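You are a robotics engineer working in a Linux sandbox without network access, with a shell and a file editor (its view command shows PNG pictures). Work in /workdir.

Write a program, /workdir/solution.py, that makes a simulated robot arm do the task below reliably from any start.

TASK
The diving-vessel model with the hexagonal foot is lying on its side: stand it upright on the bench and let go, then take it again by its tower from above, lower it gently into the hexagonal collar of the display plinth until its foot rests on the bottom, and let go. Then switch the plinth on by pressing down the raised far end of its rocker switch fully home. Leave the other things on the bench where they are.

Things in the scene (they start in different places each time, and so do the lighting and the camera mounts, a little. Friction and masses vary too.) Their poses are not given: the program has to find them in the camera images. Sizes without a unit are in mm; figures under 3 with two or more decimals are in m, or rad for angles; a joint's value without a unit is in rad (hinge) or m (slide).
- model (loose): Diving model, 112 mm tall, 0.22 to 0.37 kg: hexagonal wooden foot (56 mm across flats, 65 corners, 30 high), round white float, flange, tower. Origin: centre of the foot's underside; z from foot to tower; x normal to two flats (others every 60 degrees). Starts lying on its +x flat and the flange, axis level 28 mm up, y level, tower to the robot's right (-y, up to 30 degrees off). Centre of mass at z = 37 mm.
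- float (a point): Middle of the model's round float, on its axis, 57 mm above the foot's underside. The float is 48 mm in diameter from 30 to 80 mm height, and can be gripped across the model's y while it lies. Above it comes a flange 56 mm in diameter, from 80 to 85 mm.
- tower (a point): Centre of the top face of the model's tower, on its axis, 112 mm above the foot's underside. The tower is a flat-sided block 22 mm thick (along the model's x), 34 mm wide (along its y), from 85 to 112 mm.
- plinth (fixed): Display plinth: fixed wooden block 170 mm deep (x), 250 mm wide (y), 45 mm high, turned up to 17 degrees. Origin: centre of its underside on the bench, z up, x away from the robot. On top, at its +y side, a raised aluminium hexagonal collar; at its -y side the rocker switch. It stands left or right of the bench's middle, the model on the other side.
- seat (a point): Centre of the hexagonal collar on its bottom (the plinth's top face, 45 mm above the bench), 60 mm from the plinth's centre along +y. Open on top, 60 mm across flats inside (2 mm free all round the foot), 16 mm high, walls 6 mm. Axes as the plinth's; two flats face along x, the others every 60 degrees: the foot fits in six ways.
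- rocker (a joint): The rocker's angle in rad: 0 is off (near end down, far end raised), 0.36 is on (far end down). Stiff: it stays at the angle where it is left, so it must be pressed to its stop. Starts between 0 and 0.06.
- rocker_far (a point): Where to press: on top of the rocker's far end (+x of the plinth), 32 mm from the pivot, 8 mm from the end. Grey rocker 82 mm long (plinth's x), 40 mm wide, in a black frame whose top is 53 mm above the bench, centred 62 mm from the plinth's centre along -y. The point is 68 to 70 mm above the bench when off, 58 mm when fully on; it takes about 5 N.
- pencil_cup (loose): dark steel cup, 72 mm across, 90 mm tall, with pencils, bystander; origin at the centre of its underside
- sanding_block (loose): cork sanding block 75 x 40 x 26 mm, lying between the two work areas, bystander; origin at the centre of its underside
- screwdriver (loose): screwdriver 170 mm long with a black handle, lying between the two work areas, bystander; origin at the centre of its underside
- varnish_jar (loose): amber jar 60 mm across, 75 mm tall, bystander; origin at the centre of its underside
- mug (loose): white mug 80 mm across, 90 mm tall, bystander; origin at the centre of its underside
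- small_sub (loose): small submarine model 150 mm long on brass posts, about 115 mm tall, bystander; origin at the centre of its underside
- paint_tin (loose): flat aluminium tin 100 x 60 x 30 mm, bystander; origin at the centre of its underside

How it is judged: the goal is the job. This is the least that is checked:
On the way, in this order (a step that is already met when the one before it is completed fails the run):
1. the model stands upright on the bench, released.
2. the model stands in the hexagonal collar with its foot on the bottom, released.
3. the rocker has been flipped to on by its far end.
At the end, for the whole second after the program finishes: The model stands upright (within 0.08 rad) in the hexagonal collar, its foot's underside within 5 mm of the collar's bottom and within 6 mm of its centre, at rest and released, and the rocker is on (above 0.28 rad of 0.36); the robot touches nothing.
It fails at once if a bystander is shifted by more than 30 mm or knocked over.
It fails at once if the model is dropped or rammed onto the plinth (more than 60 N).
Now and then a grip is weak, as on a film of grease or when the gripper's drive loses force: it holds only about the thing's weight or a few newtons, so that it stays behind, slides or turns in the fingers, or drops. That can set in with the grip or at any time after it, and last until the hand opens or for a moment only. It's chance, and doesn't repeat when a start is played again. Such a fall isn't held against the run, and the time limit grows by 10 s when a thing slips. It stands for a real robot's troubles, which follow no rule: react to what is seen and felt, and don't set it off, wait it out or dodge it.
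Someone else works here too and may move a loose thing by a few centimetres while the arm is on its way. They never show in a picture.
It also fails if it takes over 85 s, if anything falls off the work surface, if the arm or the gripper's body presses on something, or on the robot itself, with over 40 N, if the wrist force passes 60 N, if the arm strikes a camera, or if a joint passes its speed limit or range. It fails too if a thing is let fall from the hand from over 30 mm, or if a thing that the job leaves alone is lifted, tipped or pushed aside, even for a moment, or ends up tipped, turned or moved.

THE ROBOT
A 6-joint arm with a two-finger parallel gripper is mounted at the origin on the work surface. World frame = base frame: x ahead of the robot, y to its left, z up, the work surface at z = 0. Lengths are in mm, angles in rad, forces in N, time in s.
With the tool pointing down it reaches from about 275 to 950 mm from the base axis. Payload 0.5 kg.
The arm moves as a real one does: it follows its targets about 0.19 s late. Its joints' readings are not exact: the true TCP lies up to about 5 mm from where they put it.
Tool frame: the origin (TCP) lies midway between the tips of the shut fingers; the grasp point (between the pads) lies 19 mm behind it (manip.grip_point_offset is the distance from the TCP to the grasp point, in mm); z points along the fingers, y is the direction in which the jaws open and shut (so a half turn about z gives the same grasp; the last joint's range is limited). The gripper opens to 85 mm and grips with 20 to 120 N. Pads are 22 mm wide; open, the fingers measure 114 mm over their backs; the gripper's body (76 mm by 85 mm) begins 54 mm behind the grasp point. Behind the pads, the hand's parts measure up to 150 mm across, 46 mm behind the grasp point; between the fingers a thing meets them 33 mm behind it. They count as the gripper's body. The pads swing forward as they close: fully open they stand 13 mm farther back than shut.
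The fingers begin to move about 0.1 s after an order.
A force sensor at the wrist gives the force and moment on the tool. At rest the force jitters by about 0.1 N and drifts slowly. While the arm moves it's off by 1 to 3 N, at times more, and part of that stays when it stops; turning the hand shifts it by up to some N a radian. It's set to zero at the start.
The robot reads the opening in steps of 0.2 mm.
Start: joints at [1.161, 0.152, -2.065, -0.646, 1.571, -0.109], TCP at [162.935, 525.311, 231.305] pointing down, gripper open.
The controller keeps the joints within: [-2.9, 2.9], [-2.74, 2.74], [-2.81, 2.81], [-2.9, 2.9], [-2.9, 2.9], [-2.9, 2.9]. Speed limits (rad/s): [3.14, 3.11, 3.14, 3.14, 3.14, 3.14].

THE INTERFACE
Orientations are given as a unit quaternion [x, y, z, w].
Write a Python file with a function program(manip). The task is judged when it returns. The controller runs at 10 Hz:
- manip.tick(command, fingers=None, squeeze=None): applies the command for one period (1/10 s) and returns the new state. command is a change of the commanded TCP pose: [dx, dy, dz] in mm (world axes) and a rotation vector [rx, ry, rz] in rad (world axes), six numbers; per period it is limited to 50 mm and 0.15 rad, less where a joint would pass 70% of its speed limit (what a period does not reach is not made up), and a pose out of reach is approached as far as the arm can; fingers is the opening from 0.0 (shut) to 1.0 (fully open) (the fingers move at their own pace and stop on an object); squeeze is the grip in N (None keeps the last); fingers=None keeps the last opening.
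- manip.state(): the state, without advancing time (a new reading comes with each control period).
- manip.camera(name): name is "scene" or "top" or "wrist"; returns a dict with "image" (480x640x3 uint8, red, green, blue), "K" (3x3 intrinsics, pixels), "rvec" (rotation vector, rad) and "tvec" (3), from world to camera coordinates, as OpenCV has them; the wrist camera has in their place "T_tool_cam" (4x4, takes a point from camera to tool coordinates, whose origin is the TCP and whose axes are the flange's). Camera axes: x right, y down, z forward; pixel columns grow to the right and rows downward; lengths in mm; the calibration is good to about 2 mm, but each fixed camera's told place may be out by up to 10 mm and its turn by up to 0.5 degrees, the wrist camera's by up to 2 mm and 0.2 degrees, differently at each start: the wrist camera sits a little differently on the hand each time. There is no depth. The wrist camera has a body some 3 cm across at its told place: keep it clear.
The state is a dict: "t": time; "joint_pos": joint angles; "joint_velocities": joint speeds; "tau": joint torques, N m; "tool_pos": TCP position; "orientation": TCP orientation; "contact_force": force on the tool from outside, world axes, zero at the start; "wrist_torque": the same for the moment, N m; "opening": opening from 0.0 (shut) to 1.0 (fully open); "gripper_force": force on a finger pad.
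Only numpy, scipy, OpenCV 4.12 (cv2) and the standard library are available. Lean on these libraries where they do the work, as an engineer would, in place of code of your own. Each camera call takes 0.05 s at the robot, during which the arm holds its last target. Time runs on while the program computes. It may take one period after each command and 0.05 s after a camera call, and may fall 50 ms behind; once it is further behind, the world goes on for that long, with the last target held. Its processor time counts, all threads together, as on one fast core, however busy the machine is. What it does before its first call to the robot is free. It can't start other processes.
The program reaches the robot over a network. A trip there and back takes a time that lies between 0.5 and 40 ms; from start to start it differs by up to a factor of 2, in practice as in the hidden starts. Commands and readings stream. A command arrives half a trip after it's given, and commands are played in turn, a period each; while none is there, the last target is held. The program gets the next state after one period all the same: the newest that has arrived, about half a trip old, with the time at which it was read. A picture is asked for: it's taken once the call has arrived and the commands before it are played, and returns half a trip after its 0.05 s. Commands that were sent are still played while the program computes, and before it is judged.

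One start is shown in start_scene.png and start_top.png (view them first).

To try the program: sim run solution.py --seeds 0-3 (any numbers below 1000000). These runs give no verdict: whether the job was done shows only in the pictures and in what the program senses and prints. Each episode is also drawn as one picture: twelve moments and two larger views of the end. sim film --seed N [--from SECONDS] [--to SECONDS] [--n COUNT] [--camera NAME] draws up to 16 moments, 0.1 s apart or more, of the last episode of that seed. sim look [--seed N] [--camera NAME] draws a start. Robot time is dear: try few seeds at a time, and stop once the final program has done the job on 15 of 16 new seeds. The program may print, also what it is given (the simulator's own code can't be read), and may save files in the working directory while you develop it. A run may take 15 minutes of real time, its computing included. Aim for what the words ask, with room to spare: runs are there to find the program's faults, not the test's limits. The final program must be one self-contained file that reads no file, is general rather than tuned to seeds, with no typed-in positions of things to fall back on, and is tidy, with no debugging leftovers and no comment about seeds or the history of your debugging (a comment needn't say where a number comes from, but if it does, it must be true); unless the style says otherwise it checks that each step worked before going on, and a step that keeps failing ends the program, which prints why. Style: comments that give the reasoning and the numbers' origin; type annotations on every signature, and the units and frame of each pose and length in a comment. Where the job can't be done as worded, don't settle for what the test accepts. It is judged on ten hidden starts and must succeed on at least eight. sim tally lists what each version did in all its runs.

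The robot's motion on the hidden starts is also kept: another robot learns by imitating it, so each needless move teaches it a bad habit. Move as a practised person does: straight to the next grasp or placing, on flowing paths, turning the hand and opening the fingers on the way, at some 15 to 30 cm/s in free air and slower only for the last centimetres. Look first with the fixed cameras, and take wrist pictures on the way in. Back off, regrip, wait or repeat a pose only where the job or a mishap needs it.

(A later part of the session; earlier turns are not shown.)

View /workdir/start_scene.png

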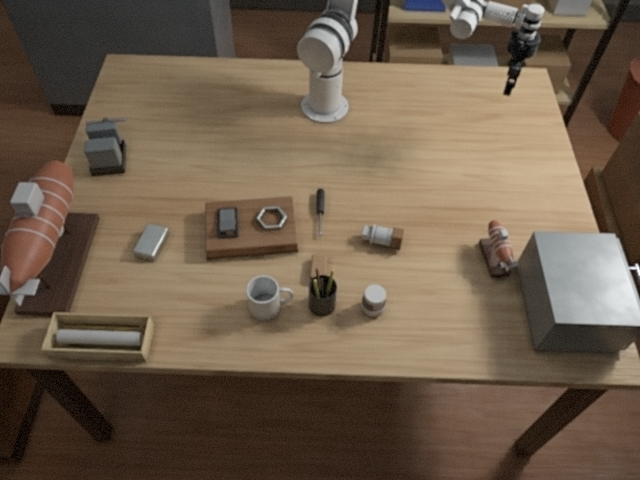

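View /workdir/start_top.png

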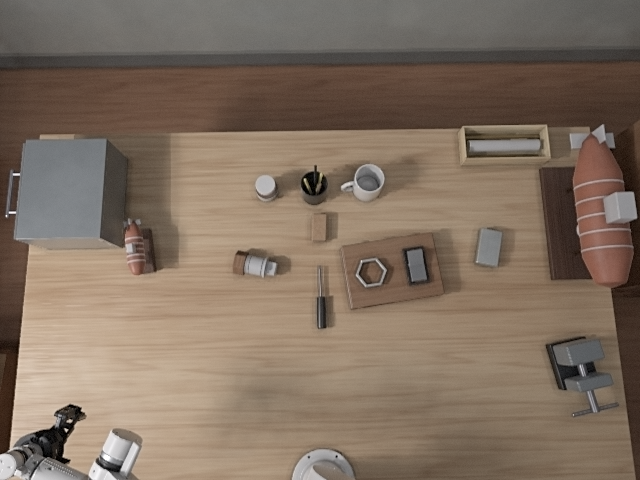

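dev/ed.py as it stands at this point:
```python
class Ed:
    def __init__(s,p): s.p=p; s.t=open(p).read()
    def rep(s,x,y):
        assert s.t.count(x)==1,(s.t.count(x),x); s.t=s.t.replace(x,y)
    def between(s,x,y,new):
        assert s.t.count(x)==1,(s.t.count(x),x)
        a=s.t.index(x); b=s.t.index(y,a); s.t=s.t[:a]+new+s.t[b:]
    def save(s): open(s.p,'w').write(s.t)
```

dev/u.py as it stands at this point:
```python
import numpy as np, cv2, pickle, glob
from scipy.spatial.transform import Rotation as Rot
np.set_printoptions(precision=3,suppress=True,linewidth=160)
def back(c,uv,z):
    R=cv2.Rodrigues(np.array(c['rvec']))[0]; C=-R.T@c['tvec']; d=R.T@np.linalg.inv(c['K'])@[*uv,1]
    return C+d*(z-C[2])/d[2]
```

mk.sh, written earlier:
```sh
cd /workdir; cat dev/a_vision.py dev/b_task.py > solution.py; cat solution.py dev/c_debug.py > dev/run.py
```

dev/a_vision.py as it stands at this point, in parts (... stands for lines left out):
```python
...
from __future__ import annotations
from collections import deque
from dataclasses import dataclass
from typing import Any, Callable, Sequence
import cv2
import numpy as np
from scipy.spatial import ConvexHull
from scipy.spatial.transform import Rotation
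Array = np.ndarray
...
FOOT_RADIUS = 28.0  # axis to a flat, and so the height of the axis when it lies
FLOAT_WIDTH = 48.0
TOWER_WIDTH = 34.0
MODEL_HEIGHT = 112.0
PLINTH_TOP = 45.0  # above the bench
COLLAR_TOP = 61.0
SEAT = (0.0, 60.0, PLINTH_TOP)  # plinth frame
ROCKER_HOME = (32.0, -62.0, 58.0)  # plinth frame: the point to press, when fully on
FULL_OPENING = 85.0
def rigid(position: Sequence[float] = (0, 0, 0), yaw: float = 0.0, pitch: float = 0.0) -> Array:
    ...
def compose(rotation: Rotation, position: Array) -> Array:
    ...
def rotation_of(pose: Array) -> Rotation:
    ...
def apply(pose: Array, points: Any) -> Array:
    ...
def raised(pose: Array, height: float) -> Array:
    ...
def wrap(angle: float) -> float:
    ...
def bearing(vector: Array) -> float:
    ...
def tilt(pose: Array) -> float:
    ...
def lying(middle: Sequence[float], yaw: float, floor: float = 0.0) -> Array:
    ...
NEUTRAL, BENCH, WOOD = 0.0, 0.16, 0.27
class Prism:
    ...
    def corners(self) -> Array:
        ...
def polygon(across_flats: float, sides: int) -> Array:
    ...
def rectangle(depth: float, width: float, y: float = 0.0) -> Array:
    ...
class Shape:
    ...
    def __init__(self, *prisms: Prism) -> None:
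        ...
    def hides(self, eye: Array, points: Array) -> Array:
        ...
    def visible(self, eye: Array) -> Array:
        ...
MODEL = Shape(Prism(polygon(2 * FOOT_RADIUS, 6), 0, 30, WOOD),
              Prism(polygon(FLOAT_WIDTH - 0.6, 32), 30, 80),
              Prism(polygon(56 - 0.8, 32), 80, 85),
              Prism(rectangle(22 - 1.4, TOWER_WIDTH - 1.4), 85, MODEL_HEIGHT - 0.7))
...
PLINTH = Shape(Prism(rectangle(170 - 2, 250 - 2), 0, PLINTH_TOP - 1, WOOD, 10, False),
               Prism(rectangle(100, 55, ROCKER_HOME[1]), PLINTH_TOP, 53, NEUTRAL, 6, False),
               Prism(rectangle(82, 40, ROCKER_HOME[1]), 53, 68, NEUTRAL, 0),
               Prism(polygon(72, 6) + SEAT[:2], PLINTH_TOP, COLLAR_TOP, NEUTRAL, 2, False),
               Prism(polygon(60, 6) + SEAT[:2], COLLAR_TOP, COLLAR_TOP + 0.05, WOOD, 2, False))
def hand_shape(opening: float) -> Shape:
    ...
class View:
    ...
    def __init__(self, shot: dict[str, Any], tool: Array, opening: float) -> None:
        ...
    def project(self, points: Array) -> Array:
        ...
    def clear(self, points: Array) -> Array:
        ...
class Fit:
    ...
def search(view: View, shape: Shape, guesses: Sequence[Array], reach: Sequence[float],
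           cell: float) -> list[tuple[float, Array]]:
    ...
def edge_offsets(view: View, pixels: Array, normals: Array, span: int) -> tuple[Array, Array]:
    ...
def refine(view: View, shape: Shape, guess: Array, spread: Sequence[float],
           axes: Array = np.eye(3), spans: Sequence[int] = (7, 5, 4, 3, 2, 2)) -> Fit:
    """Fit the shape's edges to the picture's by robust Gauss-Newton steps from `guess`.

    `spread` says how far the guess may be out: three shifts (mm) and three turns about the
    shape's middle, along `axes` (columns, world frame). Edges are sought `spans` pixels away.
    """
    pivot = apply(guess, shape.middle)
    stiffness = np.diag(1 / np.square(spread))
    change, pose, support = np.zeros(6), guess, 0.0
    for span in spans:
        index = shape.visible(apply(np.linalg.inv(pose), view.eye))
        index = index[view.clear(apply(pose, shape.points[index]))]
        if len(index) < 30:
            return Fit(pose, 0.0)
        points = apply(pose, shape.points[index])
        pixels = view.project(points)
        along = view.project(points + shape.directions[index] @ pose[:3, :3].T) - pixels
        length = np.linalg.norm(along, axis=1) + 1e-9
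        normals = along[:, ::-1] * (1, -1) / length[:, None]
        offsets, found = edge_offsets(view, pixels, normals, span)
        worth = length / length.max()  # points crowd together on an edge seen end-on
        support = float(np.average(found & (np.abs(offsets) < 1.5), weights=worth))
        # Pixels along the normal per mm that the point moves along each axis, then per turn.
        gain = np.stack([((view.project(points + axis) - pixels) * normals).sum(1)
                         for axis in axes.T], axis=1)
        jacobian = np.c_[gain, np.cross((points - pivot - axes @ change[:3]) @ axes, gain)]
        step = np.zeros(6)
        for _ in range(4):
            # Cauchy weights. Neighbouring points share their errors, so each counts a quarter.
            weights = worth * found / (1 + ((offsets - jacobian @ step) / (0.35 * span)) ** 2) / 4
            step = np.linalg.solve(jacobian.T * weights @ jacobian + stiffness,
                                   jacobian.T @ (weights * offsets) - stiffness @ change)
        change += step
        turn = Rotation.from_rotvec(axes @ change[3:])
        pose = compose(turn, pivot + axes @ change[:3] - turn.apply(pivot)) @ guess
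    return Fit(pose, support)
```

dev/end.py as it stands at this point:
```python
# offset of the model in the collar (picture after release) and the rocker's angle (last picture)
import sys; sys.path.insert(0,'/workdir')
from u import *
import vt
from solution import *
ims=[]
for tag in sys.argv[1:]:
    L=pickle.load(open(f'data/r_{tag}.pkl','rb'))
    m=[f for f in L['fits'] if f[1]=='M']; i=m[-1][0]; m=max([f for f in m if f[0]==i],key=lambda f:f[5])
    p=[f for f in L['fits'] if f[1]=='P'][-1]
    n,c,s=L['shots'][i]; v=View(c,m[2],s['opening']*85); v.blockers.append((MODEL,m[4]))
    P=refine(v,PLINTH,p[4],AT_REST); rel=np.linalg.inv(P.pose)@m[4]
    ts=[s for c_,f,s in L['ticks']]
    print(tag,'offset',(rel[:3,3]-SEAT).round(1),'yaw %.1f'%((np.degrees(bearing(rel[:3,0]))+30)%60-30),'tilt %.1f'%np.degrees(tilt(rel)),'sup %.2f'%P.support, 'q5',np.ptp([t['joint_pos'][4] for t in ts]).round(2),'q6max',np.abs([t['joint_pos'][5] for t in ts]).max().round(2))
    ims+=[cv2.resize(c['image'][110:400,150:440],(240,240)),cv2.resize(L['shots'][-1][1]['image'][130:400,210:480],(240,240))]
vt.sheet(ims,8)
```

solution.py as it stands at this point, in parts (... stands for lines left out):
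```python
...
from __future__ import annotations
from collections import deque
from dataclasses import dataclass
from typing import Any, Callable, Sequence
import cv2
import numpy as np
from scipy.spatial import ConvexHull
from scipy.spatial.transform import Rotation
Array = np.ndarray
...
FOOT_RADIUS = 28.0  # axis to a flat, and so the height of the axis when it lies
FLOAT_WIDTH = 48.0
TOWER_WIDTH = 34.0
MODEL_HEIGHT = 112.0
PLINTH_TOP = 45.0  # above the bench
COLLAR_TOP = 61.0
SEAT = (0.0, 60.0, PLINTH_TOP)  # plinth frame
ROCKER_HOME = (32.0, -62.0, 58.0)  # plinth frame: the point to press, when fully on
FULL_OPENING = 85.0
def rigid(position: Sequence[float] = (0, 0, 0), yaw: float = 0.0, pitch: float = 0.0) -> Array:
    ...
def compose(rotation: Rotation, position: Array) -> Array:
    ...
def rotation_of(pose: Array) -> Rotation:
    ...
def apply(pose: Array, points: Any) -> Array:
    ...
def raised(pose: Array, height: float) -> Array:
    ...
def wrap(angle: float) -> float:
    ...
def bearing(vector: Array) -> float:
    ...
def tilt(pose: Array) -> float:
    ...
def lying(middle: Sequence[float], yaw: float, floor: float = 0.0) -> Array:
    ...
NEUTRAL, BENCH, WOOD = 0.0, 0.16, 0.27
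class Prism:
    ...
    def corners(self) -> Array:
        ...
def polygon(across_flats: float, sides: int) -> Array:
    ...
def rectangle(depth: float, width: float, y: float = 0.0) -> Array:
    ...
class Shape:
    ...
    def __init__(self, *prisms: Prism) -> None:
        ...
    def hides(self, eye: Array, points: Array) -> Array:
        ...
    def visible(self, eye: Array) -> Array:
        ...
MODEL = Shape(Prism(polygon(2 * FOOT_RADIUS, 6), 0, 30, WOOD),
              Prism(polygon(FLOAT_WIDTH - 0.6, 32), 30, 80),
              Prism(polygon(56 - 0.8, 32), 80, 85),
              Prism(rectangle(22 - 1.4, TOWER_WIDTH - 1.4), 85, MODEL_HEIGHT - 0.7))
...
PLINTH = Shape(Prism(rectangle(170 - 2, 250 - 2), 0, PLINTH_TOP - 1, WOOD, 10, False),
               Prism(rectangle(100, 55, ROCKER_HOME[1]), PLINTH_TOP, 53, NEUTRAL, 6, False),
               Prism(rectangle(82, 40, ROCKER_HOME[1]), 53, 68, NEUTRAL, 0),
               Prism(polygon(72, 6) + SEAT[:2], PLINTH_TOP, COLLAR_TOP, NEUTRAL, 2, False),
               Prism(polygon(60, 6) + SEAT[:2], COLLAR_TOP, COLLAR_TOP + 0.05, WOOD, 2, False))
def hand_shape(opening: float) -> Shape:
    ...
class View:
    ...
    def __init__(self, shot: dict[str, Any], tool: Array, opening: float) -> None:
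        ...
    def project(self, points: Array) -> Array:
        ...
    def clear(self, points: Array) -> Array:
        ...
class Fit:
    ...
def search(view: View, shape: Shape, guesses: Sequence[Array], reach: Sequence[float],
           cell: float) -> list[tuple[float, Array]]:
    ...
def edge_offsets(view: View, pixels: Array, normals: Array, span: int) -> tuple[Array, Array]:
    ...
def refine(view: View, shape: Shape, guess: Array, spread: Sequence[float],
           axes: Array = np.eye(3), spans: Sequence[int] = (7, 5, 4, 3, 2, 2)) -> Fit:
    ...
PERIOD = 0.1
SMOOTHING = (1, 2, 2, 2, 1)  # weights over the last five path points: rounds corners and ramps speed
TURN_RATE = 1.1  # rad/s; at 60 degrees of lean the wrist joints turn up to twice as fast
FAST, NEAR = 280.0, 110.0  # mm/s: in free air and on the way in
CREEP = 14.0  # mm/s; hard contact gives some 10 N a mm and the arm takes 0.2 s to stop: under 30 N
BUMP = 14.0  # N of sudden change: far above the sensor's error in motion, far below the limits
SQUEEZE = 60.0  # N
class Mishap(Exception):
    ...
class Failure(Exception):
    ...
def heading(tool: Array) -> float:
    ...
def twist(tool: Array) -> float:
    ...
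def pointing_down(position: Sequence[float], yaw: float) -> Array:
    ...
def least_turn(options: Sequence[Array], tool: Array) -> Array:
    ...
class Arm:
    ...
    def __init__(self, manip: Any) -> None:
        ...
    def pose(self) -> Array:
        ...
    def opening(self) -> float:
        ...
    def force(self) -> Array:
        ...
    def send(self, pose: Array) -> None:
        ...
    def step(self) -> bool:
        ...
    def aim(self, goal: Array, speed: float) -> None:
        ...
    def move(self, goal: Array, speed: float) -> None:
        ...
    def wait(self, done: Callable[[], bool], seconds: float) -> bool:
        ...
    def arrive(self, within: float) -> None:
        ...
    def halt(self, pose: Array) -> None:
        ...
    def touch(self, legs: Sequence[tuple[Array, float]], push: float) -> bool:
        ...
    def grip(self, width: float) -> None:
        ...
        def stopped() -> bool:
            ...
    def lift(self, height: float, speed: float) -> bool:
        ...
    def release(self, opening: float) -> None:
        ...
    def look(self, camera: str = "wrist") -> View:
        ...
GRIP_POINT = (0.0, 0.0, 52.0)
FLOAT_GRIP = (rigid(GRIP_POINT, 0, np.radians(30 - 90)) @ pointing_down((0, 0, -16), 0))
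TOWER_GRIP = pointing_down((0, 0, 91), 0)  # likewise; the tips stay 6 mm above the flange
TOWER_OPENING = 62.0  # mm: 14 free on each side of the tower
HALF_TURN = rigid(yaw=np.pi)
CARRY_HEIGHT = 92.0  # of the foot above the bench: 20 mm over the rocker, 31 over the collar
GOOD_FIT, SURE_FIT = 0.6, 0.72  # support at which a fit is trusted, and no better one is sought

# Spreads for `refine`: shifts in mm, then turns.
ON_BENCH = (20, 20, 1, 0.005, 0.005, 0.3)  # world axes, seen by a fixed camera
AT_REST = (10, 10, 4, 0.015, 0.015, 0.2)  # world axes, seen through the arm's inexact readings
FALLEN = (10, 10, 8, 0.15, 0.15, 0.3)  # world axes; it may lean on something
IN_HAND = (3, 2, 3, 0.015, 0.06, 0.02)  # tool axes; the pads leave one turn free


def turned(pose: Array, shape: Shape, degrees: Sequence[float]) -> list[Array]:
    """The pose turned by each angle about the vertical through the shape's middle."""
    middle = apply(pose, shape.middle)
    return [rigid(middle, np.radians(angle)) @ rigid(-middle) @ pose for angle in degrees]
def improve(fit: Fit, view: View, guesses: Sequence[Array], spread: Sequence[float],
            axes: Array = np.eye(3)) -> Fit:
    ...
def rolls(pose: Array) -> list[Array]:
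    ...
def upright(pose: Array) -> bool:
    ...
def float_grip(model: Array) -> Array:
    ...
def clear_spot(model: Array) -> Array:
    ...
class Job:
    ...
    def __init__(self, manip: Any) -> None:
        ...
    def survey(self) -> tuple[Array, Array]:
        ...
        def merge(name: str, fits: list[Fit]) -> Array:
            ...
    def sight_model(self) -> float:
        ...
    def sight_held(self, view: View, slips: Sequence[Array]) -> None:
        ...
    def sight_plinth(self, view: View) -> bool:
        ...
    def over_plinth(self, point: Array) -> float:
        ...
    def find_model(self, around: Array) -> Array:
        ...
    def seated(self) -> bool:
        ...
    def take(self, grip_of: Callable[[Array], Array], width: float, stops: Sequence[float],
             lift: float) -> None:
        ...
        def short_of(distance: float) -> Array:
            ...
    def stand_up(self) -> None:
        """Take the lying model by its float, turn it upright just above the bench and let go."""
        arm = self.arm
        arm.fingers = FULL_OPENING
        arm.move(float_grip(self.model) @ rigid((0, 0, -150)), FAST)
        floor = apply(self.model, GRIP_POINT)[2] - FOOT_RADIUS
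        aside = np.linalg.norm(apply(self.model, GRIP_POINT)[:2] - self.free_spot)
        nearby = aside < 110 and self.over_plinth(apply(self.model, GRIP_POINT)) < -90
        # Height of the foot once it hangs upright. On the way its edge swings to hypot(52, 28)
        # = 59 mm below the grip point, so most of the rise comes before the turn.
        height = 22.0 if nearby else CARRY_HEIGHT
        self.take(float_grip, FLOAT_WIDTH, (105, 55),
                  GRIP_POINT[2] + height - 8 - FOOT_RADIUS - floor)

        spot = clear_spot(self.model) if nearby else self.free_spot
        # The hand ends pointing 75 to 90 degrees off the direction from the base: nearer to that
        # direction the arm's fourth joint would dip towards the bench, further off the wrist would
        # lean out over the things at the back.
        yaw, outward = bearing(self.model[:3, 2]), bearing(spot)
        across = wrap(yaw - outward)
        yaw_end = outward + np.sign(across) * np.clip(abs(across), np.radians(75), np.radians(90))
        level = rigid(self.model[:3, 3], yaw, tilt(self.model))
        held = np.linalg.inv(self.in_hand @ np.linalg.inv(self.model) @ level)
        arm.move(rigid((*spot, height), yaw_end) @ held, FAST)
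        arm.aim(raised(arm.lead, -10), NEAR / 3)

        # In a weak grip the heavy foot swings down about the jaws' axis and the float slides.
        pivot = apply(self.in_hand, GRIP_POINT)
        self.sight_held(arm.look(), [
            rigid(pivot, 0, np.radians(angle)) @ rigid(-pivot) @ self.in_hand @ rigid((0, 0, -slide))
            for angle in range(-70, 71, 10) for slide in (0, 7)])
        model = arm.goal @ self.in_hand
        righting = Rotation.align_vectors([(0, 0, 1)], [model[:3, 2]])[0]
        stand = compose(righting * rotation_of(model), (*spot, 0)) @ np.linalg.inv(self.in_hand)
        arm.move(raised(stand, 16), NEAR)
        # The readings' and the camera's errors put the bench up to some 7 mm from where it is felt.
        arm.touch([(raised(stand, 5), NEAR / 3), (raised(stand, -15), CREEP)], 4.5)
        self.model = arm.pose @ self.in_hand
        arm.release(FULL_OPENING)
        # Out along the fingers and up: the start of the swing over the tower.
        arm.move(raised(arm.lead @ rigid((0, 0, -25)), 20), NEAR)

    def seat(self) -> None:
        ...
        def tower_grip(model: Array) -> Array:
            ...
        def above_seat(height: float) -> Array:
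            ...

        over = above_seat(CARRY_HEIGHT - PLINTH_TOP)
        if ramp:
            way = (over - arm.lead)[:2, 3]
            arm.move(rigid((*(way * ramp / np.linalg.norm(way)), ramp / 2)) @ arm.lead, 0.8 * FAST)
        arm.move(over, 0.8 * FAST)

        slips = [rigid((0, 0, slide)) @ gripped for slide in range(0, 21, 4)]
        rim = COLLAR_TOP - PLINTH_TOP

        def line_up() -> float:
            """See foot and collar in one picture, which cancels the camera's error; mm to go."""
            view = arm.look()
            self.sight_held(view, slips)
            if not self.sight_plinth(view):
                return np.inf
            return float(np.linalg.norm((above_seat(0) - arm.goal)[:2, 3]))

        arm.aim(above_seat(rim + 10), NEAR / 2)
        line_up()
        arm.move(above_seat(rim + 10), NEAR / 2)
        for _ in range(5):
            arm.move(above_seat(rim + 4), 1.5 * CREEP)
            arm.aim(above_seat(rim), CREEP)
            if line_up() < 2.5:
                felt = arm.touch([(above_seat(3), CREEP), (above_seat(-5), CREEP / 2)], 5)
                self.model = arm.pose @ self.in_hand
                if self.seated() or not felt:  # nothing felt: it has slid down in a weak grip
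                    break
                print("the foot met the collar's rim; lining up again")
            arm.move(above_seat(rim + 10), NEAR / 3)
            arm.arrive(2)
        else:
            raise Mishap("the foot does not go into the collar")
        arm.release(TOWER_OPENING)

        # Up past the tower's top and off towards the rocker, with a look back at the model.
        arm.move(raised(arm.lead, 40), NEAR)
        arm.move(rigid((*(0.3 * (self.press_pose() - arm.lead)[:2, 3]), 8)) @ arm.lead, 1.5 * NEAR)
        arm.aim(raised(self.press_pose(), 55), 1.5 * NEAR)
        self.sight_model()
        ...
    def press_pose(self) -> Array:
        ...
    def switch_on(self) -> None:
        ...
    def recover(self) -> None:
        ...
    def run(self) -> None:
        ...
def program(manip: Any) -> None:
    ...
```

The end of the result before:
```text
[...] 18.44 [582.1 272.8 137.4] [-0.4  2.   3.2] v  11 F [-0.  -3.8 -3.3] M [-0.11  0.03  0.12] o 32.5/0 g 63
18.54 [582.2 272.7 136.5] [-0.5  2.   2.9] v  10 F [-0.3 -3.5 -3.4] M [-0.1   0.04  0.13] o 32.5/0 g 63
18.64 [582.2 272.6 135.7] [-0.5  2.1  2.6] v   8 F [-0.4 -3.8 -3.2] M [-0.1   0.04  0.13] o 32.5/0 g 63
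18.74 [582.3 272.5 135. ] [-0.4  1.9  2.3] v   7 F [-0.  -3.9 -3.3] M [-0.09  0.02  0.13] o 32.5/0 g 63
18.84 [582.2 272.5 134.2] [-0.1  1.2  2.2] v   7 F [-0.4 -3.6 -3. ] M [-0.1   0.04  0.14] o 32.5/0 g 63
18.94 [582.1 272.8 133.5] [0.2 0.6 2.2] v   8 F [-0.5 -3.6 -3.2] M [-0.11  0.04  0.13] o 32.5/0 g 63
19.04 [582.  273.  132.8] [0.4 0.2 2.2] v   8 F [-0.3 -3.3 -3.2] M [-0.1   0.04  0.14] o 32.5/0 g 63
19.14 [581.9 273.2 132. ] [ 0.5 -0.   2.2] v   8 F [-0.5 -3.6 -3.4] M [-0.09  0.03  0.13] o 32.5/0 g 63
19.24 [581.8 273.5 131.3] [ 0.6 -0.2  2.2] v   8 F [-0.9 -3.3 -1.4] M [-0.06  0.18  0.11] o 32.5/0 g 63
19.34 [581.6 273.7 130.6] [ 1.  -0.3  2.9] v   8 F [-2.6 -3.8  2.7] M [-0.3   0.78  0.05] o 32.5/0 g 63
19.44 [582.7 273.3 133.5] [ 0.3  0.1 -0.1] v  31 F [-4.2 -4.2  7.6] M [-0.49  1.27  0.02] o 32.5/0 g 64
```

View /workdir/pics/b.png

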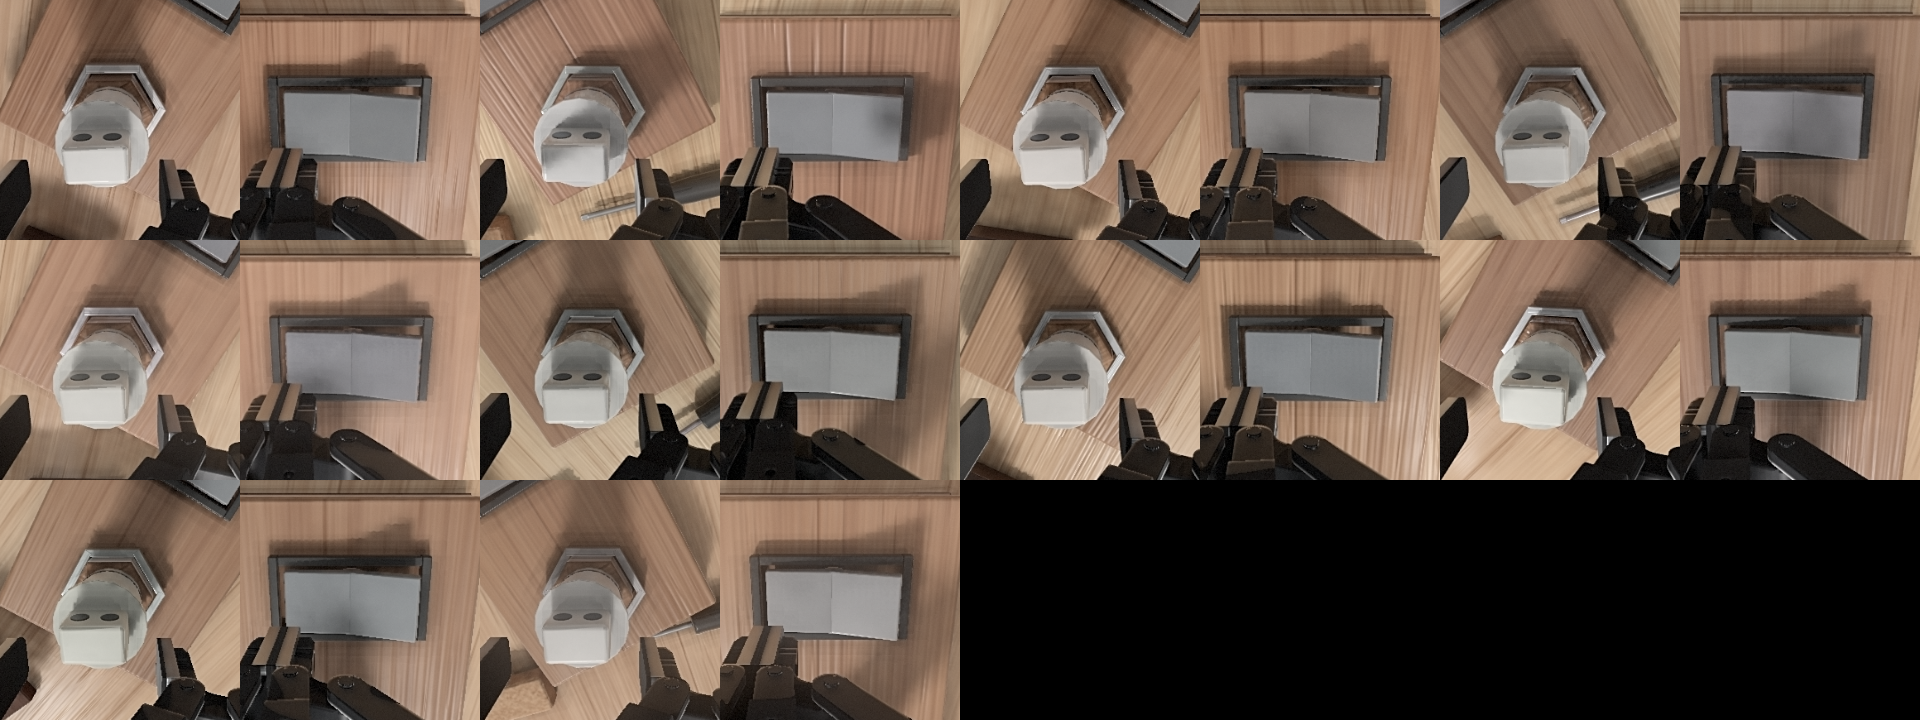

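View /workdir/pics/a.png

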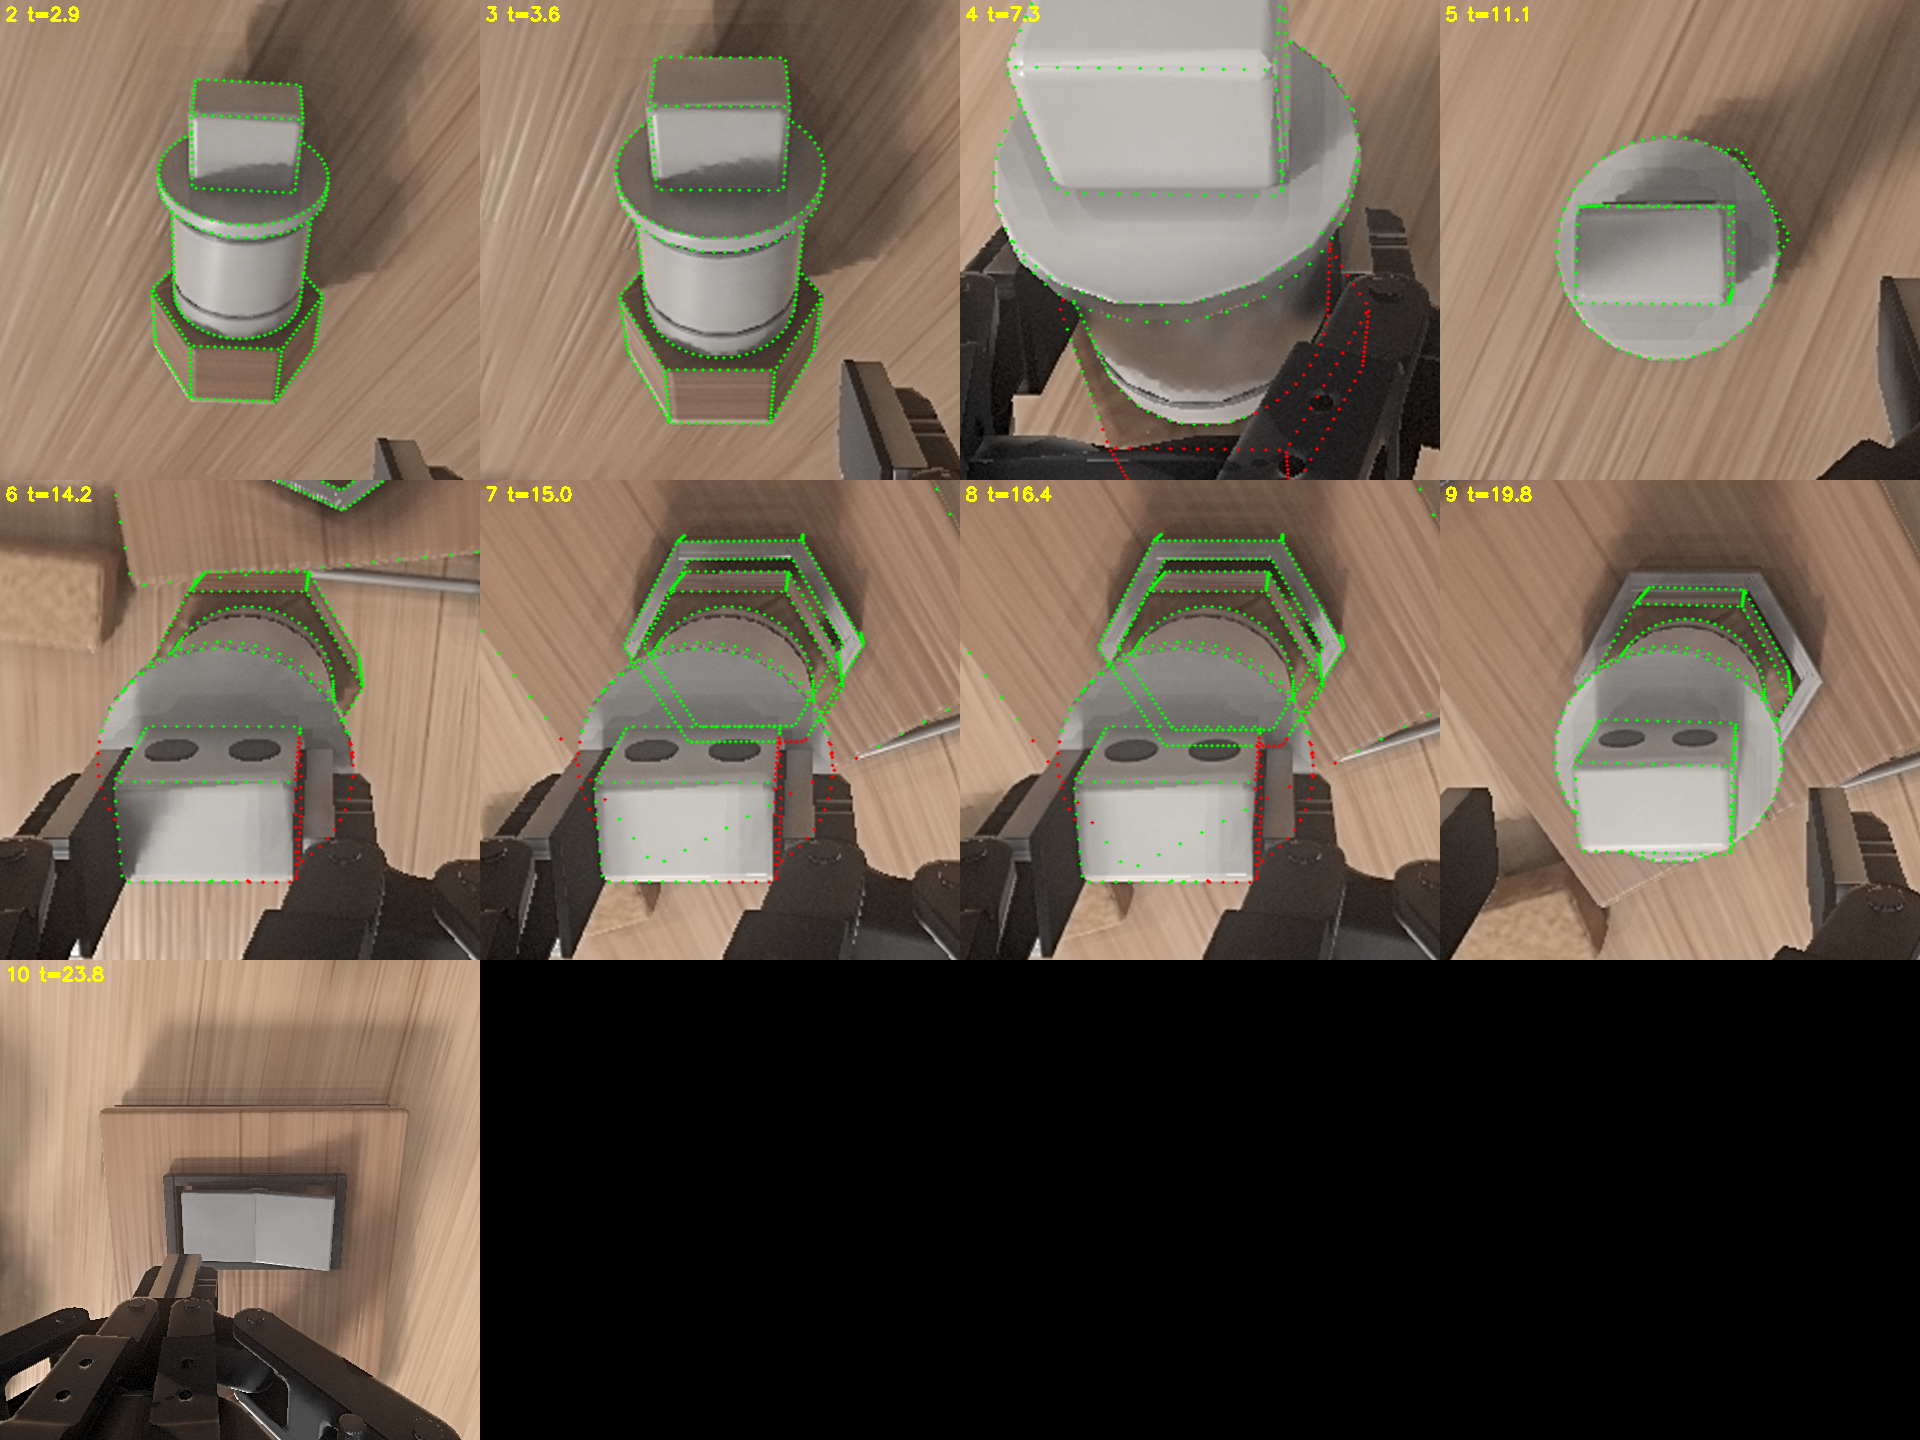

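```bash
cd /workdir/dev; python3 - <<'E'
from ed import Ed
e=Ed('a_vision.py')
e.rep("""        support = float(np.average(found & (np.abs(offsets) < 1.5), weights=worth))""","""        close = np.abs(offsets) < max(1.5, 0.8 * length.max())  # pixels, or 0.8 mm from near by
        support = float(np.average(found & close, weights=worth))""")
e.rep("(7, 5, 4, 3, 2, 2)","(7, 5, 4, 3, 2, 3)")
e.save()
E
cd ..; sh dev/mk.sh; cat > dev/rw.py <<'E'
import sys; sys.path.insert(0,'/workdir')
from u import *
from solution import *
rng=np.random.default_rng(0)
res={}
for tag in '68399 87564 30896 62598 40597 51976 85269 36215 43199'.split():
    L=pickle.load(open(f'data/r_{tag}.pkl','rb')); n=len(L['shots'])
    for name,i in (('lie',3),('float',4),('stand',5),('tower0',6),('tower1',7),('seated',n-2)):
        _,c,s=L['shots'][i]; f=max([f for f in L['fits'] if f[0]==i and f[1]=='M'],key=lambda f:f[5]); v=View(c,f[2],s['opening']*85)
        hand=name in('float','tower0','tower1'); sp,ax=(IN_HAND,v.tool[:3,:3]) if hand else (AT_REST,np.eye(3))
        r=res.setdefault(name,([],[])); t=refine(v,MODEL,f[4],sp,ax); r[0].append(t.support)
        for k in range(25):
            if name=='float': g=t.pose@rigid(GRIP_POINT,0,rng.normal()*.25)@rigid((rng.normal()*3,0,-52+rng.normal()*5))
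            elif hand: g=t.pose@rigid((0,0,100),0,rng.normal()*.05)@rigid((0,0,-100+rng.uniform(0,20)))
            else: g=rigid((*rng.normal(size=2)*8,0))@turned(t.pose,MODEL,[rng.normal()*15])[0]
            w=refine(v,MODEL,g,sp,ax); E=[(0,30,0),(0,-30,0),(0,0,112)]; err=np.linalg.norm(apply(w.pose,E)-apply(t.pose,E),axis=1).max()
            r[1].append((err,w.support))
for k,(a,b) in res.items():
    b=np.array(b); print(k,'right',np.sort(a).round(2),'| err>4 max/95%',np.percentile(b[b[:,0]>4,1],[100,95,50]).round(2),'err>8',np.percentile(b[b[:,0]>8,1],[100,95]).round(2),'converged',(b[:,0]<2).mean().round(2))
E
python3 dev/rw.py
```

```text
lie right [0.8  0.81 0.82 0.83 0.83 0.83 0.83 0.87 0.88] | err>4 max/95% [0.79 0.52 0.32] err>8 [0.58 0.5 ] converged 0.1
float right [0.79 0.8  0.84 0.84 0.88 0.89 0.91 0.92 0.93] | err>4 max/95% [0.91 0.81 0.48] err>8 [0.76 0.64] converged 0.11
stand right [0.85 0.86 0.87 0.88 0.89 0.9  0.91 0.91 0.91] | err>4 max/95% [0.88 0.45 0.26] err>8 [0.43 0.36] converged 0.13
tower0 right [0.81 0.82 0.82 0.83 0.85 0.86 0.86 0.9  0.9 ] | err>4 max/95% [0.83 0.8  0.66] err>8 [0.77 0.76] converged 0.18
tower1 right [0.79 0.79 0.81 0.85 0.86 0.86 0.87 0.87 0.87] | err>4 max/95% [0.82 0.79 0.67] err>8 [0.76 0.73] converged 0.2
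seated right [0.77 0.78 0.81 0.82 0.82 0.83 0.84 0.85 0.85] | err>4 max/95% [0.73 0.61 0.4 ] err>8 [0.65 0.59] converged 0.07
```

```bash
cd /workdir/dev; python3 - <<'E'
from ed import Ed
e=Ed('a_vision.py')
e.rep("""        close = np.abs(offsets) < max(1.5, 0.8 * length.max())  # pixels, or 0.8 mm from near by
        support = float(np.average(found & close, weights=worth))""","""        slack = max(2.0, 0.9 * length.max())  # pixels; from near by, the rounded edges' 0.9 mm
        support = float(np.average(found * np.exp(-(offsets / slack) ** 4), weights=worth))""")
e.save()
E
cd ..; sh dev/mk.sh; python3 dev/rw.py; cat > dev/rw2.py <<'E'
import sys,time; sys.path.insert(0,'/workdir')
from u import *
from solution import *
rng=np.random.default_rng(0)
for sp in (IN_HAND,(3,2,6,.015,.06,.02),(2,2,6,.015,.03,.02),(1.5,1.5,6,.01,.02,.02)):
  out=[];t0=time.process_time();cnt=0
  for tag in '68399 87564 30896 62598 40597 51976 85269 36215 43199'.split():
    L=pickle.load(open(f'data/r_{tag}.pkl','rb'))
    for i in (6,7):
        _,c,s=L['shots'][i]; f=max([f for f in L['fits'] if f[0]==i and f[1]=='M'],key=lambda f:f[5]); v=View(c,f[2],s['opening']*85); ax=v.tool[:3,:3]
        t=refine(v,MODEL,f[4],IN_HAND,ax)
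        for k in range(3):
            g0=t.pose@rigid((rng.normal()*.7,rng.normal()*.7,100),0,rng.normal()*.015)@rigid((0,0,-100+rng.uniform(0,16)))
            fs=[refine(v,MODEL,g0@rigid((0,0,-d)),sp,ax) for d in (0,4,8,12,16)]; cnt+=5
            w=max(fs,key=lambda f:f.support); out.append(np.abs((np.linalg.inv(t.pose)@w.pose)[:3,3]))
  print(sp,np.percentile(out,[50,90,100],axis=0).round(1).tolist(),(time.process_time()-t0)/cnt)
E
python3 dev/rw2.py
```

```text
lie right [0.81 0.83 0.83 0.83 0.84 0.84 0.85 0.87 0.88] | err>4 max/95% [0.81 0.55 0.34] err>8 [0.61 0.52] converged 0.1
float right [0.77 0.78 0.82 0.83 0.86 0.87 0.89 0.9  0.91] | err>4 max/95% [0.88 0.78 0.46] err>8 [0.72 0.6 ] converged 0.11
stand right [0.85 0.85 0.87 0.88 0.88 0.89 0.9  0.9  0.9 ] | err>4 max/95% [0.87 0.45 0.26] err>8 [0.43 0.37] converged 0.13
tower0 right [0.82 0.82 0.83 0.83 0.85 0.86 0.86 0.87 0.88] | err>4 max/95% [0.81 0.77 0.65] err>8 [0.74 0.73] converged 0.18
tower1 right [0.78 0.79 0.8  0.84 0.85 0.85 0.86 0.86 0.86] | err>4 max/95% [0.8  0.77 0.65] err>8 [0.73 0.71] converged 0.2
seated right [0.76 0.77 0.8  0.81 0.81 0.81 0.82 0.83 0.85] | err>4 max/95% [0.72 0.6  0.41] err>8 [0.66 0.59] converged 0.07
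(3, 2, 3, 0.015, 0.06, 0.02) [[0.0, 0.0, 0.4], [0.3, 0.1, 1.3], [4.7, 2.1, 2.9]] 0.01911182163333333
(3, 2, 6, 0.015, 0.06, 0.02) [[0.0, 0.0, 0.1], [0.1, 0.0, 0.3], [0.4, 0.1, 2.5]] 0.018090814977777776
(2, 2, 6, 0.015, 0.03, 0.02) [[0.0, 0.0, 0.1], [0.3, 0.1, 1.3], [4.8, 1.1, 2.5]] 0.01801818751851852
(1.5, 1.5, 6, 0.01, 0.02, 0.02) [[0.0, 0.0, 0.2], [0.2, 0.1, 0.4], [0.6, 0.1, 2.5]] 0.01849869854074074
```

```bash
cd /workdir/dev; python3 - <<'E'
from ed import Ed
e=Ed('a_vision.py')
e.between("    for span in spans:\n","        if len(index) < 30:",'''    for count, span in enumerate(spans):
        if count % 3 == 0:  # what is in sight changes little from step to step
            index = shape.visible(apply(np.linalg.inv(pose), view.eye))
            index = index[view.clear(apply(pose, shape.points[index]))]
''')
e.save()
e=Ed('b_task.py')
e.rep("0.6, 0.72","0.6, 0.76")
e.rep("IN_HAND = (3, 2, 3,","IN_HAND = (3, 2, 6,")
e.between("        pivot = apply(self.in_hand, GRIP_POINT)","        model = arm.goal",'''        pivot, sense = apply(self.in_hand, GRIP_POINT), np.sign(self.in_hand[0, 2])
        swings = [rigid(pivot, 0, sense * np.radians(angle)) @ rigid(-pivot) @ self.in_hand
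                  for angle in range(0, 61, 10)]
        self.sight_held(arm.look(), [swing @ rigid((0, 0, -slide))
                                     for swing in swings for slide in (0, 7)])
''')
e.rep("range(0, 21, 4)","range(0, 21, 5)")
e.between("        arm.aim(above_seat(rim + 10), NEAR / 2)","        arm.release(TOWER_OPENING)",'''        arm.move(above_seat(rim + 20), NEAR / 2)
        arm.aim(above_seat(rim + 10), NEAR / 2)
        line_up()
        arm.move(above_seat(rim + 9), NEAR / 2)
        arm.move(above_seat(rim + 4), 1.5 * CREEP)
        for _ in range(5):
            arm.aim(raised(arm.lead, -1), CREEP)
            if line_up() < 3:  # near enough to be made good on the way down to the rim
                felt = arm.touch([(above_seat(rim + 2), 2 * CREEP), (above_seat(3), CREEP),
                                  (above_seat(-5), CREEP / 2)], 5)
                self.model = arm.pose @ self.in_hand
                if self.seated() or not felt:  # nothing felt: it has slid down in a weak grip
                    break
                print(f"{arm.state['t']:.1f} s: the foot met the collar's rim; lining up again")
                arm.move(raised(arm.lead, 3), 2 * CREEP)
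            arm.move(above_seat(rim + 4), 2 * CREEP)
            arm.arrive(1.5)
        else:
            raise Mishap("the foot does not go into the collar")
''')
e.save()
E
cd ..; sh dev/mk.sh; cat > dev/hook.py <<'E'

# test rig only: make the model fall or slide at a chosen stage
_PLAN=None
def _mk(stage,when,dur,width):
    st={'t':None}
    def hook(r,f):
        s=r.m.state(); o=s['opening']*85
        holding=f==0 and s['gripper_force']>30 and abs(o-(46 if stage=='float' else 32.6))<3
        if st['t'] is None and holding and when(s): st['t']=0; print('   RIG at',round(s['t'],1),s['tool_pos'].round())
        if st['t'] is not None and st['t']<dur:
            st['t']+=1; return width/85
        return f
    return hook
def _lean(s): return np.degrees(np.arccos(-Rotation.from_quat(s['orientation']).apply([0,0,1])[2]))
_CASES={
 'rot0':_mk('float',lambda s:_lean(s)<12,2,62),
 'rot1':_mk('float',lambda s:_lean(s)>35,2,62),
 'bench':_mk('tower',lambda s:abs(s['tool_pos'][1])<150 and s['tool_pos'][2]>150,2,50),
 'plinth':_mk('tower',lambda s:s['tool_pos'][1]>190 and s['tool_pos'][2]>175,2,50),
 'near':_mk('tower',lambda s:s['tool_pos'][1]<-40 and s['tool_pos'][2]>175,2,50),
 'slide':_mk('tower',lambda s:abs(s['tool_pos'][1])<100 and s['tool_pos'][2]>175,1,35),
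 'swing':_mk('float',lambda s:_lean(s)<12,1,48.5),
}
E
t(){ (cat dev/run.py dev/hook.py; echo "_HOOK=_CASES['$1']") > dev/t_$1.py; sim run dev/t_$1.py --seeds $2 | grep -v '^[0-9]* run'; }; t rot0 9; t bench 5; t plinth 4; t near 1
```

```text
seed 9: ran (31.87 s)
  peaks (forces smoothed over 0.04 s; joint_speed as a share of its limit): {'wrist_N': 20.71, 'joint_speed': 0.37}; upsets: ['model was moved 22 mm at 2.1 s']
  printed:
    tag 43199
      3.0 sight_model [595.6 152.6  23.9] tilt 89.6 moved 27.8 n=2 sup 0.86
      3.7 sight_model [595.  152.2  24.3] tilt 90.2 moved 1.1 n=1 sup 0.82
      5.5 grip 46.2 gf 62 F [-1.  -1.2  0.8]
    5.7 s: the grip is weak; gripping again
      6.2 sight_model [594.8 151.7  25.1] tilt 90.3 moved 1.0 n=1 sup 0.89
      6.9 grip 46.4 gf 60 F [-3.1 -6.6 13.3]
       RIG at 7.9 [590. 155.  52.]
    8.5 s: the model slipped out of the grip
     10.5 find_model [597.6 127.4  23.1] tilt 91.6 n=22 sup 0.85
     11.6 sight_model [598.  126.8  23.9] tilt 90.8 moved 1.8 n=1 sup 0.83
     12.2 sight_model [597.7 126.8  24.6] tilt 90.4 moved 1.1 n=1 sup 0.81
     14.0 grip 46.2 gf 61 F [-4.5 -3.5  6. ]
     15.9 sight_held [-44.    0.9  10.7] [ 0.864 -0.    -0.503] n=1 sup 0.79
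     17.6 touch True [585.9 115.3  37.3] above goal 8.9 F [-3.9 -0.3  1.1]
     19.5 sight_model [580.1 129.8  48.9] tilt 0.6 moved 4.7 n=1 sup 0.85
     21.0 grip 32.5 gf 63 F [-4.7 -1.1  6.8]
     22.8 sight_held [ 0.8  1.5 93.9] [-0.011 -0.005 -1.   ] n=1 sup 0.79
     22.8 sight_plinth [544.9 -77.   41. ] tilt 0.6 yaw 9.2 n=2 sup 0.95
     23.4 sight_held [ 0.9  1.5 94.1] [-0.014 -0.006 -1.   ] n=1 sup 0.78
     23.4 sight_plinth [545.3 -76.5  41. ] tilt 0.3 yaw 9.4 n=2 sup 0.93
     25.7 touch True [547.3 -77.3 135.2] above goal 5.1 F [-5.4  3.6  9.1]
     26.8 sight_model [547.3 -76.5  94.3] tilt 0.3 moved 1.6 n=1 sup 0.79
     29.5 touch True [ 595.9 -192.2   54.8] above goal 9.4 F [-9.4  2.8 19.3]
    done: the model is in the collar and the rocker is on
seed 9 drawn, picture: /workdir/pics/film_27_9.png
seed 5: ran (46.1 s, 0.09 s of it while the program computed)
  peaks (forces smoothed over 0.04 s; joint_speed as a share of its limit): {'wrist_N': 29.06, 'joint_speed': 0.41}
  printed:
    tag 40597
      3.7 sight_model [567.2 190.7  24.4] tilt 89.9 moved 9.6 n=1 sup 0.87
      4.4 sight_model [567.4 190.   24.2] tilt 89.9 moved 0.9 n=1 sup 0.82
      6.2 grip 46.2 gf 61 F [-0.8 -4.8  1.3]
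      8.3 sight_held [-44.2   1.2  10.8] [ 0.868 -0.008 -0.496] n=15 sup 0.70
      9.9 touch True [574.  178.8  39.7] above goal 10.9 F [-5.3 -0.8  9.4]
     11.9 sight_model [572.8 184.7  47. ] tilt 0.2 moved 7.2 n=3 sup 0.88
     13.3 grip 32.8 gf 62 F [-0.7 -2.7  7.7]
       RIG at 14.3 [568. 148. 164.]
    14.9 s: the model slipped out of the grip
     16.5 find_model [636.5 149.1  22.1] tilt 90.4 n=22 sup 0.86
     19.2 sight_model [633.5 146.6  21.3] tilt 90.3 moved 4.1 n=10 sup 0.73
     19.8 sight_model [634.2 146.4  21.5] tilt 89.9 moved 0.9 n=10 sup 0.68
     21.6 grip 46.4 gf 62 F [1.  2.7 9.1]
     23.8 sight_held [-45.7   0.9  11. ] [ 0.868 -0.003 -0.496] n=15 sup 0.63
     25.4 touch True [580.7 159.9  42.2] above goal 12.1 F [-8.3 -7.  14.7]
     27.8 sight_model [582.2 146.1  47.4] tilt 0.4 moved 2.2 n=10 sup 0.66
    29.3 s: the fingers stopped at 21 mm, not at 34
     30.2 touch True [583.8 146.6  88.2] above goal 80.2 F [-1.1 -1.5  7.6]
     32.0 find_model [576.6 141.8  45.4] tilt 0.6 n=22 sup 0.86
     33.6 sight_model [575.4 141.   46.3] tilt 0.8 moved 1.9 n=1 sup 0.87
     35.0 grip 32.7 gf 62 F [ 1.4 -2.3  1.5]
     37.1 sight_held [ 0.4  1.  92.1] [-0.004 -0.003 -1.   ] n=1 sup 0.88
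     37.1 sight_plinth [ 504.  -125.6   40.1] tilt 0.2 yaw -7.5 n=2 sup 0.99
     37.7 sight_held [ 0.7  0.7 91.6] [-0.006 -0.    -1.   ] n=1 sup 0.89
     37.7 sight_plinth [ 504.2 -126.3   39.9] tilt 0.1 yaw -7.6 n=2 sup 0.97
     39.9 touch True [ 504.8 -127.5  132. ] above goal 5.5 F [-4.9 -0.5  9.9]
     41.0 sight_model [ 504.8 -128.4   92.6] tilt 0.7 moved 0.8 n=1 sup 0.85
     43.7 touch True [ 519.1 -251.9   55. ] above goal 10.3 F [-8.7  3.3 25.5]
    done: the model is in the collar and the rocker is on
seed 5 drawn, picture: /workdir/pics/film_28_5.png
seed 4: ran (46.68 s, 0.3 s of it while the program computed)
  peaks (forces smoothed over 0.04 s; joint_speed as a share of its limit): {'wrist_N': 22.75, 'joint_speed': 0.37}
  printed:
    tag 62598
      3.9 sight_model [ 530.3 -233.9   24.1] tilt 90.0 moved 15.1 n=2 sup 0.90
      4.6 sight_model [ 530.1 -234.2   23.7] tilt 90.2 moved 0.6 n=1 sup 0.86
      6.3 grip 46.2 gf 61 F [1.8 0.9 3.9]
    6.6 s: the grip is weak; gripping again
      7.0 sight_model [ 529.2 -233.9   23.5] tilt 90.5 moved 1.2 n=1 sup 0.84
      7.6 grip 46.4 gf 61 F [ 0.1 -0.1  5. ]
      9.5 sight_held [-44.3   0.   10.8] [ 0.869  0.003 -0.494] n=1 sup 0.90
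     11.3 touch True [ 526.4 -212.    37.7] above goal 8.8 F [-2.2  6.4 11.2]
     13.3 sight_model [ 532.4 -198.1   45.2] tilt 0.9 moved 3.2 n=1 sup 0.91
     14.7 grip 32.8 gf 63 F [-1.1  4.  12.2]
    14.9 s: the grip is weak; gripping again
     15.3 sight_model [ 532.6 -197.4   45.6] tilt 0.3 moved 1.2 n=1 sup 0.84
     15.9 grip 32.8 gf 62 F [ 3.6  0.8 -0.2]
       RIG at 18.5 [589. 190. 188.]
    18.9 s: the model does not sit in the hand as it was gripped
     20.1 find_model [536.7 162.5  73. ] tilt 90.0 n=22 sup 0.81
     21.6 sight_model [567.4 167.1  80.1] tilt 90.3 moved 32.3 n=2 sup 0.83
     22.3 sight_model [567.1 166.2  80.3] tilt 90.4 moved 0.9 n=1 sup 0.81
     24.0 grip 46.2 gf 61 F [2.2 1.4 0.7]
     26.0 sight_held [-43.4  -0.4  11.8] [ 0.865  0.006 -0.502] n=15 sup 0.76
     28.4 touch True [ 514.2 -212.1   36.9] above goal 8.4 F [-1.7  3.4  8.5]
     30.7 sight_model [ 518.6 -198.3   46.6] tilt 0.4 moved 3.8 n=1 sup 0.84
     32.1 grip 32.7 gf 62 F [0.8 2.2 2. ]
     35.1 sight_held [-1.3  0.5 92.1] [ 0.01  -0.001 -1.   ] n=1 sup 0.85
     35.1 sight_plinth [612.7 280.3  39.4] tilt 0.2 yaw -14.3 n=2 sup 0.94
     35.8 sight_held [-1.4  0.6 93.1] [ 0.008 -0.003 -1.   ] n=1 sup 0.85
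     35.8 sight_plinth [612.5 280.3  39. ] tilt 0.5 yaw -14.3 n=2 sup 0.95
     36.8 touch True [614.1 279.  146. ] above goal 19.0 F [ 0.6  2.1 -2.8]
    36.8 s: the foot met the collar's rim; lining up again
     37.6 sight_held [-1.4  0.4 93.2] [ 0.008 -0.003 -1.   ] n=1 sup 0.87
     37.6 sight_plinth [612.7 280.   39.3] tilt 0.6 yaw -14.3 n=2 sup 0.94
     40.1 touch True [614.6 278.4 131.4] above goal 3.9 F [-3.5 -0.6  8.3]
     41.2 sight_model [614.1 279.4  91.7] tilt 0.7 moved 1.7 n=1 sup 0.79
     44.3 touch True [613.5 153.3  54.7] above goal 11.7 F [-6.5 -0.1 20.2]
    done: the model is in the collar and the rocker is on
seed 4 drawn, picture: /workdir/pics/film_29_4.png
seed 1: ran (41.68 s, 0.36 s of it while the program computed)
  peaks (forces smoothed over 0.04 s; joint_speed as a share of its limit): {'wrist_N': 21.69, 'joint_speed': 0.4}
  printed:
    tag 68399
      3.4 sight_model [573.  191.6  28. ] tilt 90.0 moved 6.0 n=1 sup 0.88
      4.0 sight_model [572.9 190.9  27.5] tilt 90.1 moved 0.9 n=1 sup 0.83
      5.7 grip 46.0 gf 62 F [-4.9  2.2  2.3]
      7.6 sight_held [-44.9  -1.3  14.2] [ 0.865 -0.002 -0.502] n=1 sup 0.87
      9.4 touch True [576.2 180.9  39.6] above goal 8.6 F [-9.   2.6  7.3]
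     11.3 sight_model [574.2 194.2  47. ] tilt 0.8 moved 4.3 n=1 sup 0.87
     12.7 grip 32.7 gf 62 F [-5.2  2.4  3.2]
    13.0 s: the grip is weak; gripping again
     13.5 sight_model [574.  194.   48.6] tilt 0.9 moved 1.7 n=1 sup 0.88
     14.1 grip 32.7 gf 63 F [-5.2  2.3  4.9]
       RIG at 16.1 [520. -54. 187.]
     16.3 sight_held [ 0.3  0.3 91.4] [-0.007 -0.013 -1.   ] n=1 sup 0.89
     16.3 sight_plinth [ 505.5 -121.3   41.2] tilt 0.8 yaw 15.3 n=2 sup 0.96
    16.7 s: the model slipped out of the grip
     17.9 find_model [ 488.4 -215.    73.2] tilt 89.8 n=28 sup 0.73
     19.6 sight_model [ 484.5 -212.9   71.6] tilt 89.9 moved 4.7 n=1 sup 0.87
     20.2 sight_model [ 484.1 -213.3   71.6] tilt 90.1 moved 0.6 n=1 sup 0.85
     21.9 grip 46.2 gf 61 F [-4.7  7.7  4.2]
     24.3 sight_held [-43.6  -1.2  11.5] [ 0.866 -0.001 -0.5  ] n=1 sup 0.87
     26.7 touch True [573.5 183.7  37.2] above goal 8.7 F [-10.1   2.9   9.3]
     29.1 sight_model [569.8 197.9  47.4] tilt 1.1 moved 3.9 n=1 sup 0.84
     30.5 grip 32.7 gf 64 F [-3.8 -0.3  3.2]
     32.8 sight_held [-0.6  0.2 91. ] [-0.003 -0.014 -1.   ] n=6 sup 0.73
     32.8 sight_plinth [ 503.6 -120.8   41.9] tilt 0.6 yaw 15.5 n=2 sup 0.99
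     33.2 sight_held [-0.4  0.8 91.3] [-0.007 -0.024 -1.   ] n=1 sup 0.79
     33.2 sight_plinth [ 503.9 -121.2   42.1] tilt 0.5 yaw 15.4 n=2 sup 0.96
     35.5 touch True [ 504.7 -124.2  133.3] above goal 5.0 F [-9.5  3.1 11.4]
     36.6 sight_model [ 505.2 -121.6   93.4] tilt 0.9 moved 1.6 n=1 sup 0.81
     39.3 touch True [ 565.9 -230.1   54.8] above goal 8.8 F [-9.7  6.3 21. ]
    done: the model is in the collar and the rocker is on
seed 1 drawn, picture: /workdir/pics/film_30_1.png
```

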